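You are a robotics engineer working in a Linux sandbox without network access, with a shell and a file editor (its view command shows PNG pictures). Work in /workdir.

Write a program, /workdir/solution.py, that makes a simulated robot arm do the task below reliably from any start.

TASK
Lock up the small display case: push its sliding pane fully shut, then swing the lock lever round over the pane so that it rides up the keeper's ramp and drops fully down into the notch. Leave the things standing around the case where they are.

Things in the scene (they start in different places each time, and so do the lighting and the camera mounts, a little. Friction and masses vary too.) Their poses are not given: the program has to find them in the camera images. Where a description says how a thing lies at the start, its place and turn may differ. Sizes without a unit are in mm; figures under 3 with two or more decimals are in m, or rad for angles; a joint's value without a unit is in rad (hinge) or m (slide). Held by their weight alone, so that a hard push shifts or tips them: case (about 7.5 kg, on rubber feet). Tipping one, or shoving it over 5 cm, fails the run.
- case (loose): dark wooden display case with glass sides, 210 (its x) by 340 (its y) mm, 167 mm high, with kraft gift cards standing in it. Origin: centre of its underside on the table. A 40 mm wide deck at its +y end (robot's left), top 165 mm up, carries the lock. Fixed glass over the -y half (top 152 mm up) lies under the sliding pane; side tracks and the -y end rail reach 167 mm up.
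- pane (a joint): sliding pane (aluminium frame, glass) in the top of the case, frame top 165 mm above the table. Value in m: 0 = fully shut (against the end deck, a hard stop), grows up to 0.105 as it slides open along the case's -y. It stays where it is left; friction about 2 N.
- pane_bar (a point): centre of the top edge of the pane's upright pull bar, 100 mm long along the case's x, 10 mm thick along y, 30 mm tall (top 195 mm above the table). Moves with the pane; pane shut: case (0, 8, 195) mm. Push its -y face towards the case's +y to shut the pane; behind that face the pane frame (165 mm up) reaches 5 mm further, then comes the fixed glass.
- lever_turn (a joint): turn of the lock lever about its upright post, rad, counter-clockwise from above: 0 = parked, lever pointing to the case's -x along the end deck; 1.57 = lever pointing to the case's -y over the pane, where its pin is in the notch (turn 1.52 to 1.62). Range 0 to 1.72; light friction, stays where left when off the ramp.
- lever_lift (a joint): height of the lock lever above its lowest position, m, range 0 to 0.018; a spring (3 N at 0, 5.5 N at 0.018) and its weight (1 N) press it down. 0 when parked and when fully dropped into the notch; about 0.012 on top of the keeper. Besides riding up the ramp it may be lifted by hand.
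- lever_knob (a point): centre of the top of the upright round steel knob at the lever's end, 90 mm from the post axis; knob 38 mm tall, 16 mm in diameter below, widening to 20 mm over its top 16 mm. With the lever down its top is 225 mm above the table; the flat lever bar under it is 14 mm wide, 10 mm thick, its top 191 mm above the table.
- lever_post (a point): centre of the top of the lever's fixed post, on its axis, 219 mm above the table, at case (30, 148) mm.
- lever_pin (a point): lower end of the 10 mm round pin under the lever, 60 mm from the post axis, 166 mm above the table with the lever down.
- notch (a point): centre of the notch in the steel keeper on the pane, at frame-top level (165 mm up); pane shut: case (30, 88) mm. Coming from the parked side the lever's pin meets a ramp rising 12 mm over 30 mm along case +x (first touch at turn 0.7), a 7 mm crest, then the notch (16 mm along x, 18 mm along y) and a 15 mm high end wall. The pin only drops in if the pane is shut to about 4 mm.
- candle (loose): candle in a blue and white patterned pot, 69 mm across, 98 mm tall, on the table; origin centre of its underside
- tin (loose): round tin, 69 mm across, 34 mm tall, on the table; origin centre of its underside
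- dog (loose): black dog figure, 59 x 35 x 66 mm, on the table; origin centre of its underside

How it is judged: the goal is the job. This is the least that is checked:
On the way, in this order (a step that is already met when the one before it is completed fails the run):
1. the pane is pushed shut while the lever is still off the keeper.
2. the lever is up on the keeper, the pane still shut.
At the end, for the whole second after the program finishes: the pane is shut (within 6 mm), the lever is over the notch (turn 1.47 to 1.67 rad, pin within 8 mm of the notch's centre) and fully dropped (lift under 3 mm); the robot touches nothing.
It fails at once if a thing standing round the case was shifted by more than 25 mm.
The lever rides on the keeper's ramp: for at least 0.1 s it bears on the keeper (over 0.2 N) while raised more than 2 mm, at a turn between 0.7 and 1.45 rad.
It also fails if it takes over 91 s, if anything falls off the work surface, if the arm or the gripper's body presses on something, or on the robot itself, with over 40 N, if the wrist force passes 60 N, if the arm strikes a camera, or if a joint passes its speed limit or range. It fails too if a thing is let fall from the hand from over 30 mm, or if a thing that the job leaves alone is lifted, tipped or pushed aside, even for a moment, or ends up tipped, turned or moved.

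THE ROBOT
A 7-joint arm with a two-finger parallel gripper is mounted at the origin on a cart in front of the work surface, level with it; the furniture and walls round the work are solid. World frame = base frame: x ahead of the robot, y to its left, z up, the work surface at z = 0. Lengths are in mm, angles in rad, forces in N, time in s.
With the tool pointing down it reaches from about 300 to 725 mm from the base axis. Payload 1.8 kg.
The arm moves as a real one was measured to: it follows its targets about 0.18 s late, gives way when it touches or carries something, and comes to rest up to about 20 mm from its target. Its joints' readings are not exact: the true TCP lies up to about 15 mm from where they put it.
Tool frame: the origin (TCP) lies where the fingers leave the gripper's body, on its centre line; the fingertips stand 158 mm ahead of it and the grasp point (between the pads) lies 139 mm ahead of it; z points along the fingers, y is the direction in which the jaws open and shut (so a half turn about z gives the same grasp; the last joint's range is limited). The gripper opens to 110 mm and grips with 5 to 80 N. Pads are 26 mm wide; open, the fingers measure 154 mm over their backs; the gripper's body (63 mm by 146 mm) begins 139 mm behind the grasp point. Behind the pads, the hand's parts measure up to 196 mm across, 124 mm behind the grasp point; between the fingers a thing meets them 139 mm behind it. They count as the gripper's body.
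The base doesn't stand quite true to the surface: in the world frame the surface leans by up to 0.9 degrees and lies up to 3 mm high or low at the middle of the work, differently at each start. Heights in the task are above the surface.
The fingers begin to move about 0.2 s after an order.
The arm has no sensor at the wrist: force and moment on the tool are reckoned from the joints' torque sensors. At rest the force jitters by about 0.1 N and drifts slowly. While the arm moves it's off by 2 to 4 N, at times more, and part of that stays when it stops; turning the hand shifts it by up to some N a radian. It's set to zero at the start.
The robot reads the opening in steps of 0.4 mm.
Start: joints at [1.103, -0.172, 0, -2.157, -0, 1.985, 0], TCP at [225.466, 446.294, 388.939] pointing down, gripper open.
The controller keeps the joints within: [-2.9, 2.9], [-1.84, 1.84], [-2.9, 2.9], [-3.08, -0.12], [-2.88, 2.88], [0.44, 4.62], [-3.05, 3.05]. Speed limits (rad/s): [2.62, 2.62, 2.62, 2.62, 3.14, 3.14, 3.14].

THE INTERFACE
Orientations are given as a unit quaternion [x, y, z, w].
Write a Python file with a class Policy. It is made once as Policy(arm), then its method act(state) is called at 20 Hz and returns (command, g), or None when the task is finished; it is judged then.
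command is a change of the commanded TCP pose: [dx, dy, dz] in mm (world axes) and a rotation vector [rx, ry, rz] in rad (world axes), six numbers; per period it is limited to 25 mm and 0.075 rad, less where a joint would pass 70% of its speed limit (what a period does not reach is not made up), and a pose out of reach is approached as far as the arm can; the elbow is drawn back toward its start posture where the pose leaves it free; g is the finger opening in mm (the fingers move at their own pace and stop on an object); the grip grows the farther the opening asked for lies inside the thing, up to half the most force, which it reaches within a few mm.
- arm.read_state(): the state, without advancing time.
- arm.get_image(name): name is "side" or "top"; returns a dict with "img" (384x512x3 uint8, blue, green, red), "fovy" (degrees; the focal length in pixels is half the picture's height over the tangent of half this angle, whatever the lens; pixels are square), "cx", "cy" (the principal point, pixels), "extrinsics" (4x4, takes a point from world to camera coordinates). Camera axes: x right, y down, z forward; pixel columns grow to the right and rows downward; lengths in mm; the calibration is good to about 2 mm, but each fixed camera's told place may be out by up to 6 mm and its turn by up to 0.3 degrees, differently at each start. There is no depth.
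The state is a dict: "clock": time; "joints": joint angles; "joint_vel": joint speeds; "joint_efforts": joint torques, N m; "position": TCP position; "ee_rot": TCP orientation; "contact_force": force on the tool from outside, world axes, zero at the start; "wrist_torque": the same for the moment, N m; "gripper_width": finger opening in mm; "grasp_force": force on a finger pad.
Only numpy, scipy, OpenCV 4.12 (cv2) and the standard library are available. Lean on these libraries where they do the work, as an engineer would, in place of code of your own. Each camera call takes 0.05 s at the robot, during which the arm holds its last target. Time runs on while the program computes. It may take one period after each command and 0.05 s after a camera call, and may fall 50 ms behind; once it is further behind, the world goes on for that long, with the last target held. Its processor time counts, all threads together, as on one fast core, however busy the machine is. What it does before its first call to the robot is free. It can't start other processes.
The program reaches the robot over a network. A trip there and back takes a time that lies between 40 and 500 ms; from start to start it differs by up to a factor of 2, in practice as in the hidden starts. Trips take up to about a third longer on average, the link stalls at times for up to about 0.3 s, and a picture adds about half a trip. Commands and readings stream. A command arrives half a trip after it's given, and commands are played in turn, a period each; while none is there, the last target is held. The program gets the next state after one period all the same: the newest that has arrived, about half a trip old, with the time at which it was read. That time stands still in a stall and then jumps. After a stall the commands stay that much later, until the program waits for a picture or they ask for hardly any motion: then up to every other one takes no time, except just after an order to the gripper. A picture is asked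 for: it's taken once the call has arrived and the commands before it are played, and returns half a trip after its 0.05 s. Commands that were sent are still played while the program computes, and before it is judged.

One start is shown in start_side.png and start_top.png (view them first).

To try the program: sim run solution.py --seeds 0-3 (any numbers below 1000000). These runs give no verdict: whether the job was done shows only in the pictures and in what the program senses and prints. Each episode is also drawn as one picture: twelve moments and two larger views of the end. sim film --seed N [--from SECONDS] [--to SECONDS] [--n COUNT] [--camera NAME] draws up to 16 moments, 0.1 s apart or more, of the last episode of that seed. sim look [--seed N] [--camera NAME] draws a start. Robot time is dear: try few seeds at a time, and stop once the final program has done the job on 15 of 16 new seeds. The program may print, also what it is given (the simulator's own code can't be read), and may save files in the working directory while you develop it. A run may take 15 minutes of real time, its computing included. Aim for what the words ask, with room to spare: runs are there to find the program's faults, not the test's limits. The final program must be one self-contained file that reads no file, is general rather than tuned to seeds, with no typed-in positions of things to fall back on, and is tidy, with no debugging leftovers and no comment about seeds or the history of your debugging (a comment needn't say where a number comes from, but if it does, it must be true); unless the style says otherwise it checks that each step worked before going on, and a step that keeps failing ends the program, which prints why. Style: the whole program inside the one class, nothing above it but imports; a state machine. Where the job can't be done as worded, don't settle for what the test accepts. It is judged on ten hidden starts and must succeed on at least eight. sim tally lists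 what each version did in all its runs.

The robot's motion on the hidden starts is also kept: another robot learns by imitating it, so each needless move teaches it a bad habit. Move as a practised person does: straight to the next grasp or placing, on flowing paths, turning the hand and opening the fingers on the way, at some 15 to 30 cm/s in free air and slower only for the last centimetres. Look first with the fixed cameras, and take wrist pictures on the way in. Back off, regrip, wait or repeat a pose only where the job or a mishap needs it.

View /workdir/start_side.png

View /workdir/start_top.png

```bash
cd /workdir; ls -la; sim --help; sim run --help; sim look --help; nproc; python3 -c "import sys;print(sys.version)"
```

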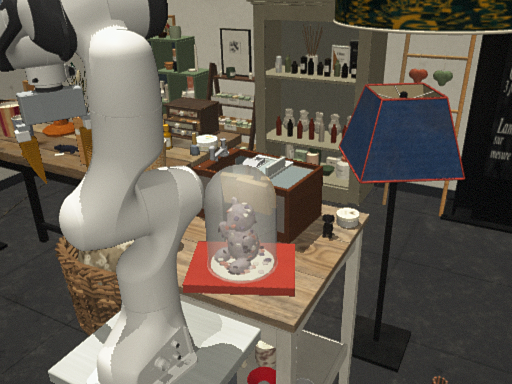

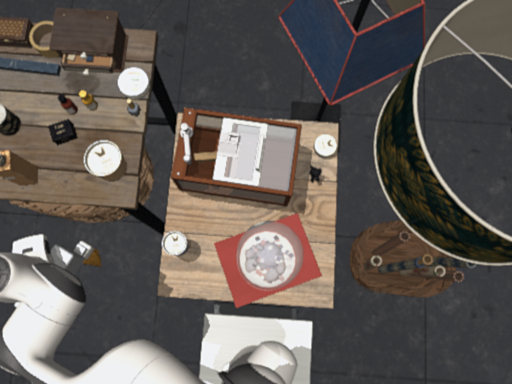

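```text
total 624
drwxr-xr-x  3 agent agent   4096 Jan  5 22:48 .
drwxr-xr-x 23 root  root    4096 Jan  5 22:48 ..
drwxr-xr-x  2 agent agent   4096 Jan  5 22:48 pics
-rw-r--r--  1 agent agent 350498 Jan  1  1970 start_side.png
-rw-r--r--  1 agent agent 273542 Jan  1  1970 start_top.png
usage: sim [-h] {run,look,film,tally} ...

positional arguments:
  {run,look,film,tally}

options:
  -h, --help            show this help message and exit
usage: sim run [-h] [--seeds SEEDS] [--film] program

positional arguments:
  program

options:
  -h, --help     show this help message and exit
  --seeds SEEDS
  --film
usage: sim look [-h] [--seed SEED] [--camera CAMERA]

options:
  -h, --help       show this help message and exit
  --seed SEED
  --camera CAMERA
4
3.13.15 (main, Aug  5 2026, 12:25:43) [GCC 15.3.0]
```

```bash
cd /workdir; ls pics; python3 -c "
import cv2
a=cv2.imread('start_top.png');cv2.imwrite('pics/t.png',cv2.resize(a[90:230,155:345],None,fx=6,fy=6,interpolation=cv2.INTER_CUBIC))
a=cv2.imread('start_side.png');cv2.imwrite('pics/s.png',cv2.resize(a[120:260,180:370],None,fx=6,fy=6,interpolation=cv2.INTER_CUBIC))
"; sim look --seed 1; sim look --seed 2 --camera top; sim tally
```

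View /workdir/pics/t.png

View /workdir/pics/s.png

```text
picture: /workdir/pics/look_1.png
picture: /workdir/pics/look_2.png
no runs yet
```

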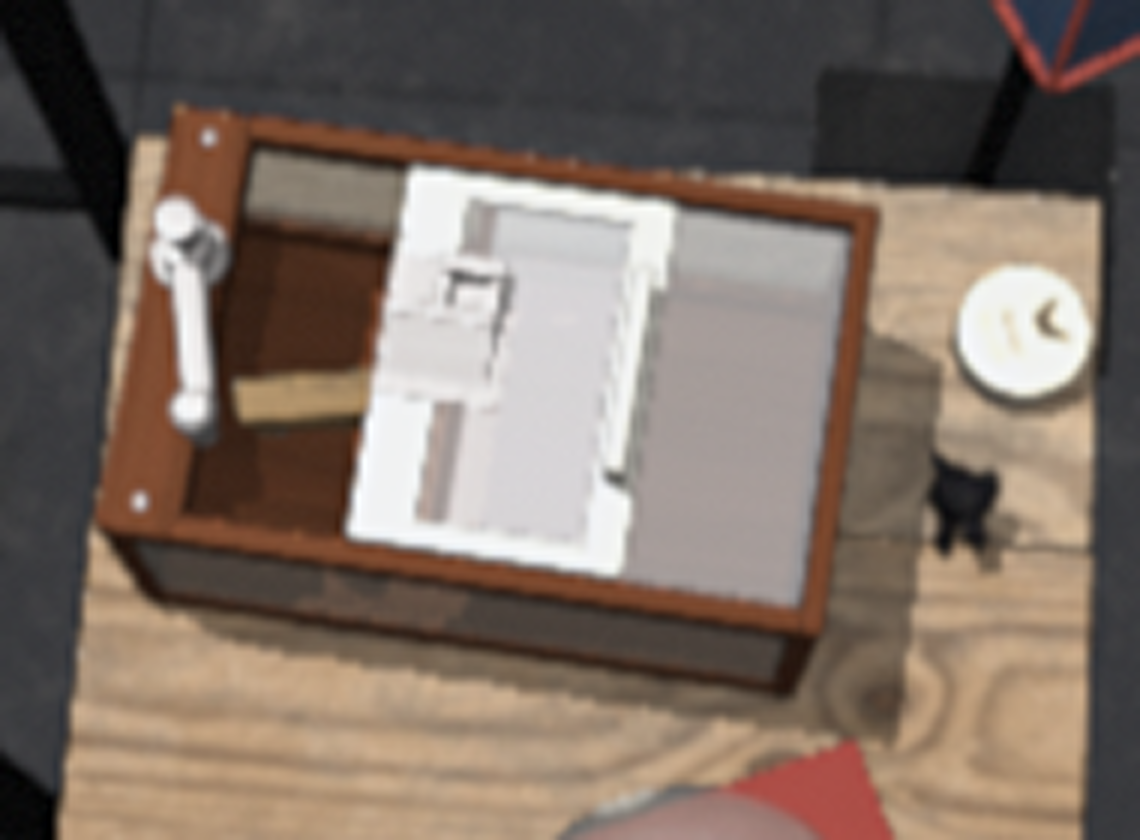

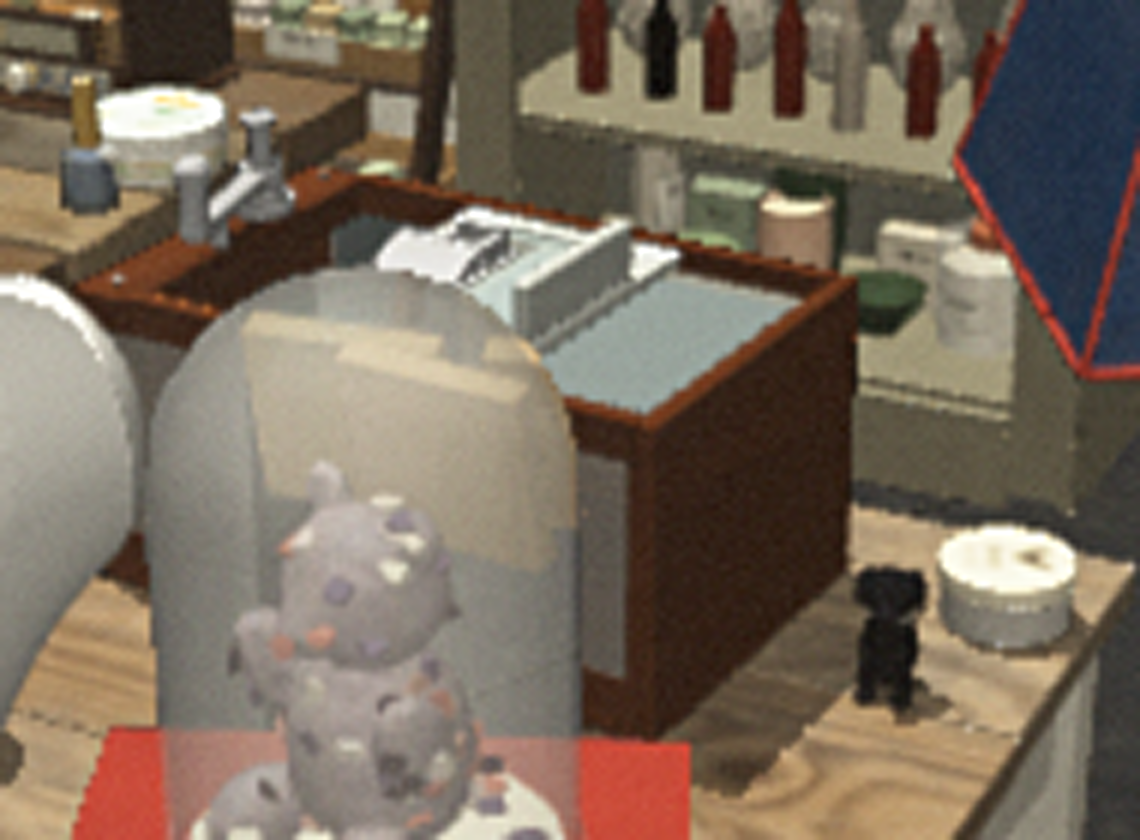

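View /workdir/pics/look_1.png

View /workdir/pics/look_2.png

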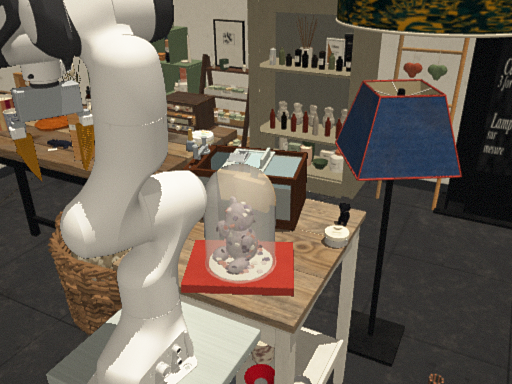

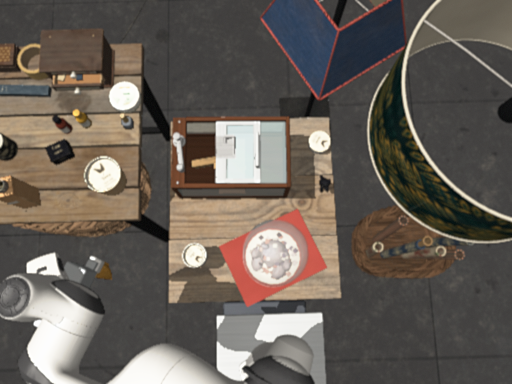

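```bash
cd /workdir; mkdir -p data; cat > cap.py <<'E'
import numpy as np, pickle, time
class Policy:
    def __init__(s, arm): s.arm=arm
    def act(s, st):
        d={n:s.arm.get_image(n) for n in("top","side")}; d['st']=st
        n=time.time_ns()
        pickle.dump(d,open(f'/workdir/data/c_{n}.pkl','wb'))
        np.set_printoptions(precision=3,suppress=True)
        print(n,st, s.arm.read_state()['clock'])
        for n in("top","side"):
            E=np.array(d[n]['extrinsics']);print(n,d[n]['fovy'],d[n]['cx'],d[n]['cy'],-E[:3,:3].T@E[:3,3],E[2,:3])
        return None
E
sim run cap.py --seeds 0-5; ls data pics
```

```text
seed 0: ran (2.13 s)
  peaks (forces smoothed over 0.04 s; joint_speed as a share of its limit): {'wrist_N': 0.06, 'joint_speed': 0.0}
  printed:
    1799214390973438903 {'clock': 0.0, 'joints': array([ 1.103, -0.162,  0.   , -2.156,  0.   ,  1.985,  0.   ]), 'joint_vel': array([-0.002, -0.001, -0.002,  0.   ,  0.001,  0.003,  0.   ]), 'joint_efforts': array([ -0.123, -28.934,  -0.307,  25.876,   0.74 ,   2.809,  -0.031]), 'position': array([225.78 , 446.918, 384.278]), 'ee_rot': array([ 0.852,  0.524, -0.004,  0.002]), 'contact_force': array([0., 0., 0.]), 'wrist_torque': array([-0.004, -0.003, -0.007]), 'grasp_force': 0.0, 'gripper_width': 110.376} 0.7167
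    top 44.43472071609136 249.57248464725333 193.1568823381417 [ 249.012   52.102 1439.802] [ 0.201  0.006 -0.98 ]
    side 44.05701220372337 256.56233003590404 191.34866878261764 [-563.759 -532.329  699.057] [ 0.803  0.427 -0.416]
seed 1: ran (2.7 s)
  peaks (forces smoothed over 0.04 s; joint_speed as a share of its limit): {'wrist_N': 0.05, 'joint_speed': 0.0}
  printed:
    1799214391243357736 {'clock': 0.0, 'joints': array([ 1.103, -0.162,  0.   , -2.156,  0.   ,  1.985, -0.   ]), 'joint_vel': array([-0.002,  0.   ,  0.002,  0.002,  0.001,  0.001,  0.001]), 'joint_efforts': array([ -0.317, -28.524,  -0.527,  25.991,   0.748,   2.859,  -0.032]), 'position': array([225.784, 446.924, 384.255]), 'ee_rot': array([ 0.852,  0.524, -0.004,  0.002]), 'contact_force': array([0., 0., 0.]), 'wrist_torque': array([ 0.007, -0.015,  0.004]), 'grasp_force': 0.0, 'gripper_width': 110.376} 1.1833
    top 44.43472071609136 249.57248464725333 193.1568823381417 [ 266.224   54.61  1435.383] [ 0.165 -0.008 -0.986]
    side 44.05701220372337 256.56233003590404 191.34866878261764 [-537.275 -520.882  737.412] [ 0.786  0.414 -0.459]
seed 2: ran (2.3 s)
  peaks (forces smoothed over 0.04 s; joint_speed as a share of its limit): {'wrist_N': 0.04, 'joint_speed': 0.0}
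  printed:
    1799214391044971354 {'clock': 0.0, 'joints': array([ 1.103, -0.162,  0.   , -2.156, -0.   ,  1.985,  0.   ]), 'joint_vel': array([ 0.001,  0.001,  0.001, -0.002,  0.001,  0.   ,  0.001]), 'joint_efforts': array([ -0.075, -29.022,  -0.269,  25.854,   0.746,   2.801,  -0.049]), 'position': array([225.779, 446.92 , 384.282]), 'ee_rot': array([ 0.852,  0.524, -0.004,  0.002]), 'contact_force': array([0., 0., 0.]), 'wrist_torque': array([ 0.002,  0.009, -0.005]), 'grasp_force': 0.0, 'gripper_width': 110.376} 0.85
    top 44.43472071609136 249.57248464725333 193.1568823381417 [ 230.83    30.705 1459.959] [ 0.199  0.013 -0.98 ]
    side 44.05701220372337 256.56233003590404 191.34866878261764 [-543.164 -533.969  709.832] [ 0.795  0.447 -0.41 ]
seed 3: ran (2.59 s)
  peaks (forces smoothed over 0.04 s; joint_speed as a share of its limit): {'wrist_N': 0.04, 'joint_speed': 0.0}
  printed:
    1799214391202917347 {'clock': 0.0, 'joints': array([ 1.103, -0.162, -0.   , -2.156,  0.   ,  1.985,  0.   ]), 'joint_vel': array([ 0.   ,  0.001, -0.001, -0.001, -0.   , -0.001,  0.   ]), 'joint_efforts': array([  0.32 , -29.016,   0.177,  25.837,   0.769,   2.81 ,  -0.028]), 'position': array([225.793, 446.911, 384.282]), 'ee_rot': array([ 0.852,  0.524, -0.004,  0.002]), 'contact_force': array([0., 0., 0.]), 'wrist_torque': array([-0.004, -0.006, -0.009]), 'grasp_force': 0.0, 'gripper_width': 110.376} 1.1
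    top 44.43472071609136 249.57248464725333 193.1568823381417 [ 228.297   39.205 1449.96 ] [ 0.199  0.007 -0.98 ]
    side 44.05701220372337 256.56233003590404 191.34866878261764 [-574.823 -532.037  695.062] [ 0.8    0.434 -0.415]
seed 4: ran (2.48 s)
  peaks (forces smoothed over 0.04 s; joint_speed as a share of its limit): {'wrist_N': 0.04, 'joint_speed': 0.0}
  printed:
    1799214394735525234 {'clock': 0.0, 'joints': array([ 1.103, -0.162,  0.   , -2.156,  0.   ,  1.985, -0.   ]), 'joint_vel': array([-0.   , -0.001, -0.001,  0.   ,  0.001, -0.001,  0.   ]), 'joint_efforts': array([ -0.203, -28.555,  -0.422,  25.975,   0.736,   2.876,  -0.054]), 'position': array([225.783, 446.926, 384.257]), 'ee_rot': array([ 0.852,  0.524, -0.004,  0.002]), 'contact_force': array([0., 0., 0.]), 'wrist_torque': array([ 0.017, -0.012,  0.018]), 'grasp_force': 0.0, 'gripper_width': 110.376} 1.0083
    top 44.43472071609136 249.57248464725333 193.1568823381417 [ 263.215   55.426 1434.2  ] [ 0.194 -0.012 -0.981]
    side 44.05701220372337 256.56233003590404 191.34866878261764 [-550.882 -518.275  738.449] [ 0.801  0.413 -0.434]
seed 5: ran (2.41 s)
  peaks (forces smoothed over 0.04 s; joint_speed as a share of its limit): {'wrist_N': 0.04, 'joint_speed': 0.0}
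  printed:
    1799214394634458422 {'clock': 0.0, 'joints': array([ 1.103, -0.162,  0.   , -2.156,  0.   ,  1.985, -0.   ]), 'joint_vel': array([-0.001, -0.001,  0.001, -0.   ,  0.001, -0.003, -0.001]), 'joint_efforts': array([ -0.163, -29.066,  -0.366,  25.823,   0.728,   2.794,  -0.024]), 'position': array([225.778, 446.916, 384.282]), 'ee_rot': array([ 0.852,  0.524, -0.004,  0.002]), 'contact_force': array([0., 0., 0.]), 'wrist_torque': array([-0.001,  0.004,  0.006]), 'grasp_force': 0.0, 'gripper_width': 110.376} 0.9417
    top 44.43472071609136 249.57248464725333 193.1568823381417 [ 225.431   33.022 1458.25 ] [ 0.208  0.008 -0.978]
    side 44.05701220372337 256.56233003590404 191.34866878261764 [-535.208 -540.772  701.892] [ 0.783  0.458 -0.422]
6 run
data:
c_1799214390973438903.pkl
c_1799214391044971354.pkl
c_1799214391202917347.pkl
c_1799214391243357736.pkl
c_1799214394634458422.pkl
c_1799214394735525234.pkl

pics:
look_1.png
look_2.png
s.png
t.png
```

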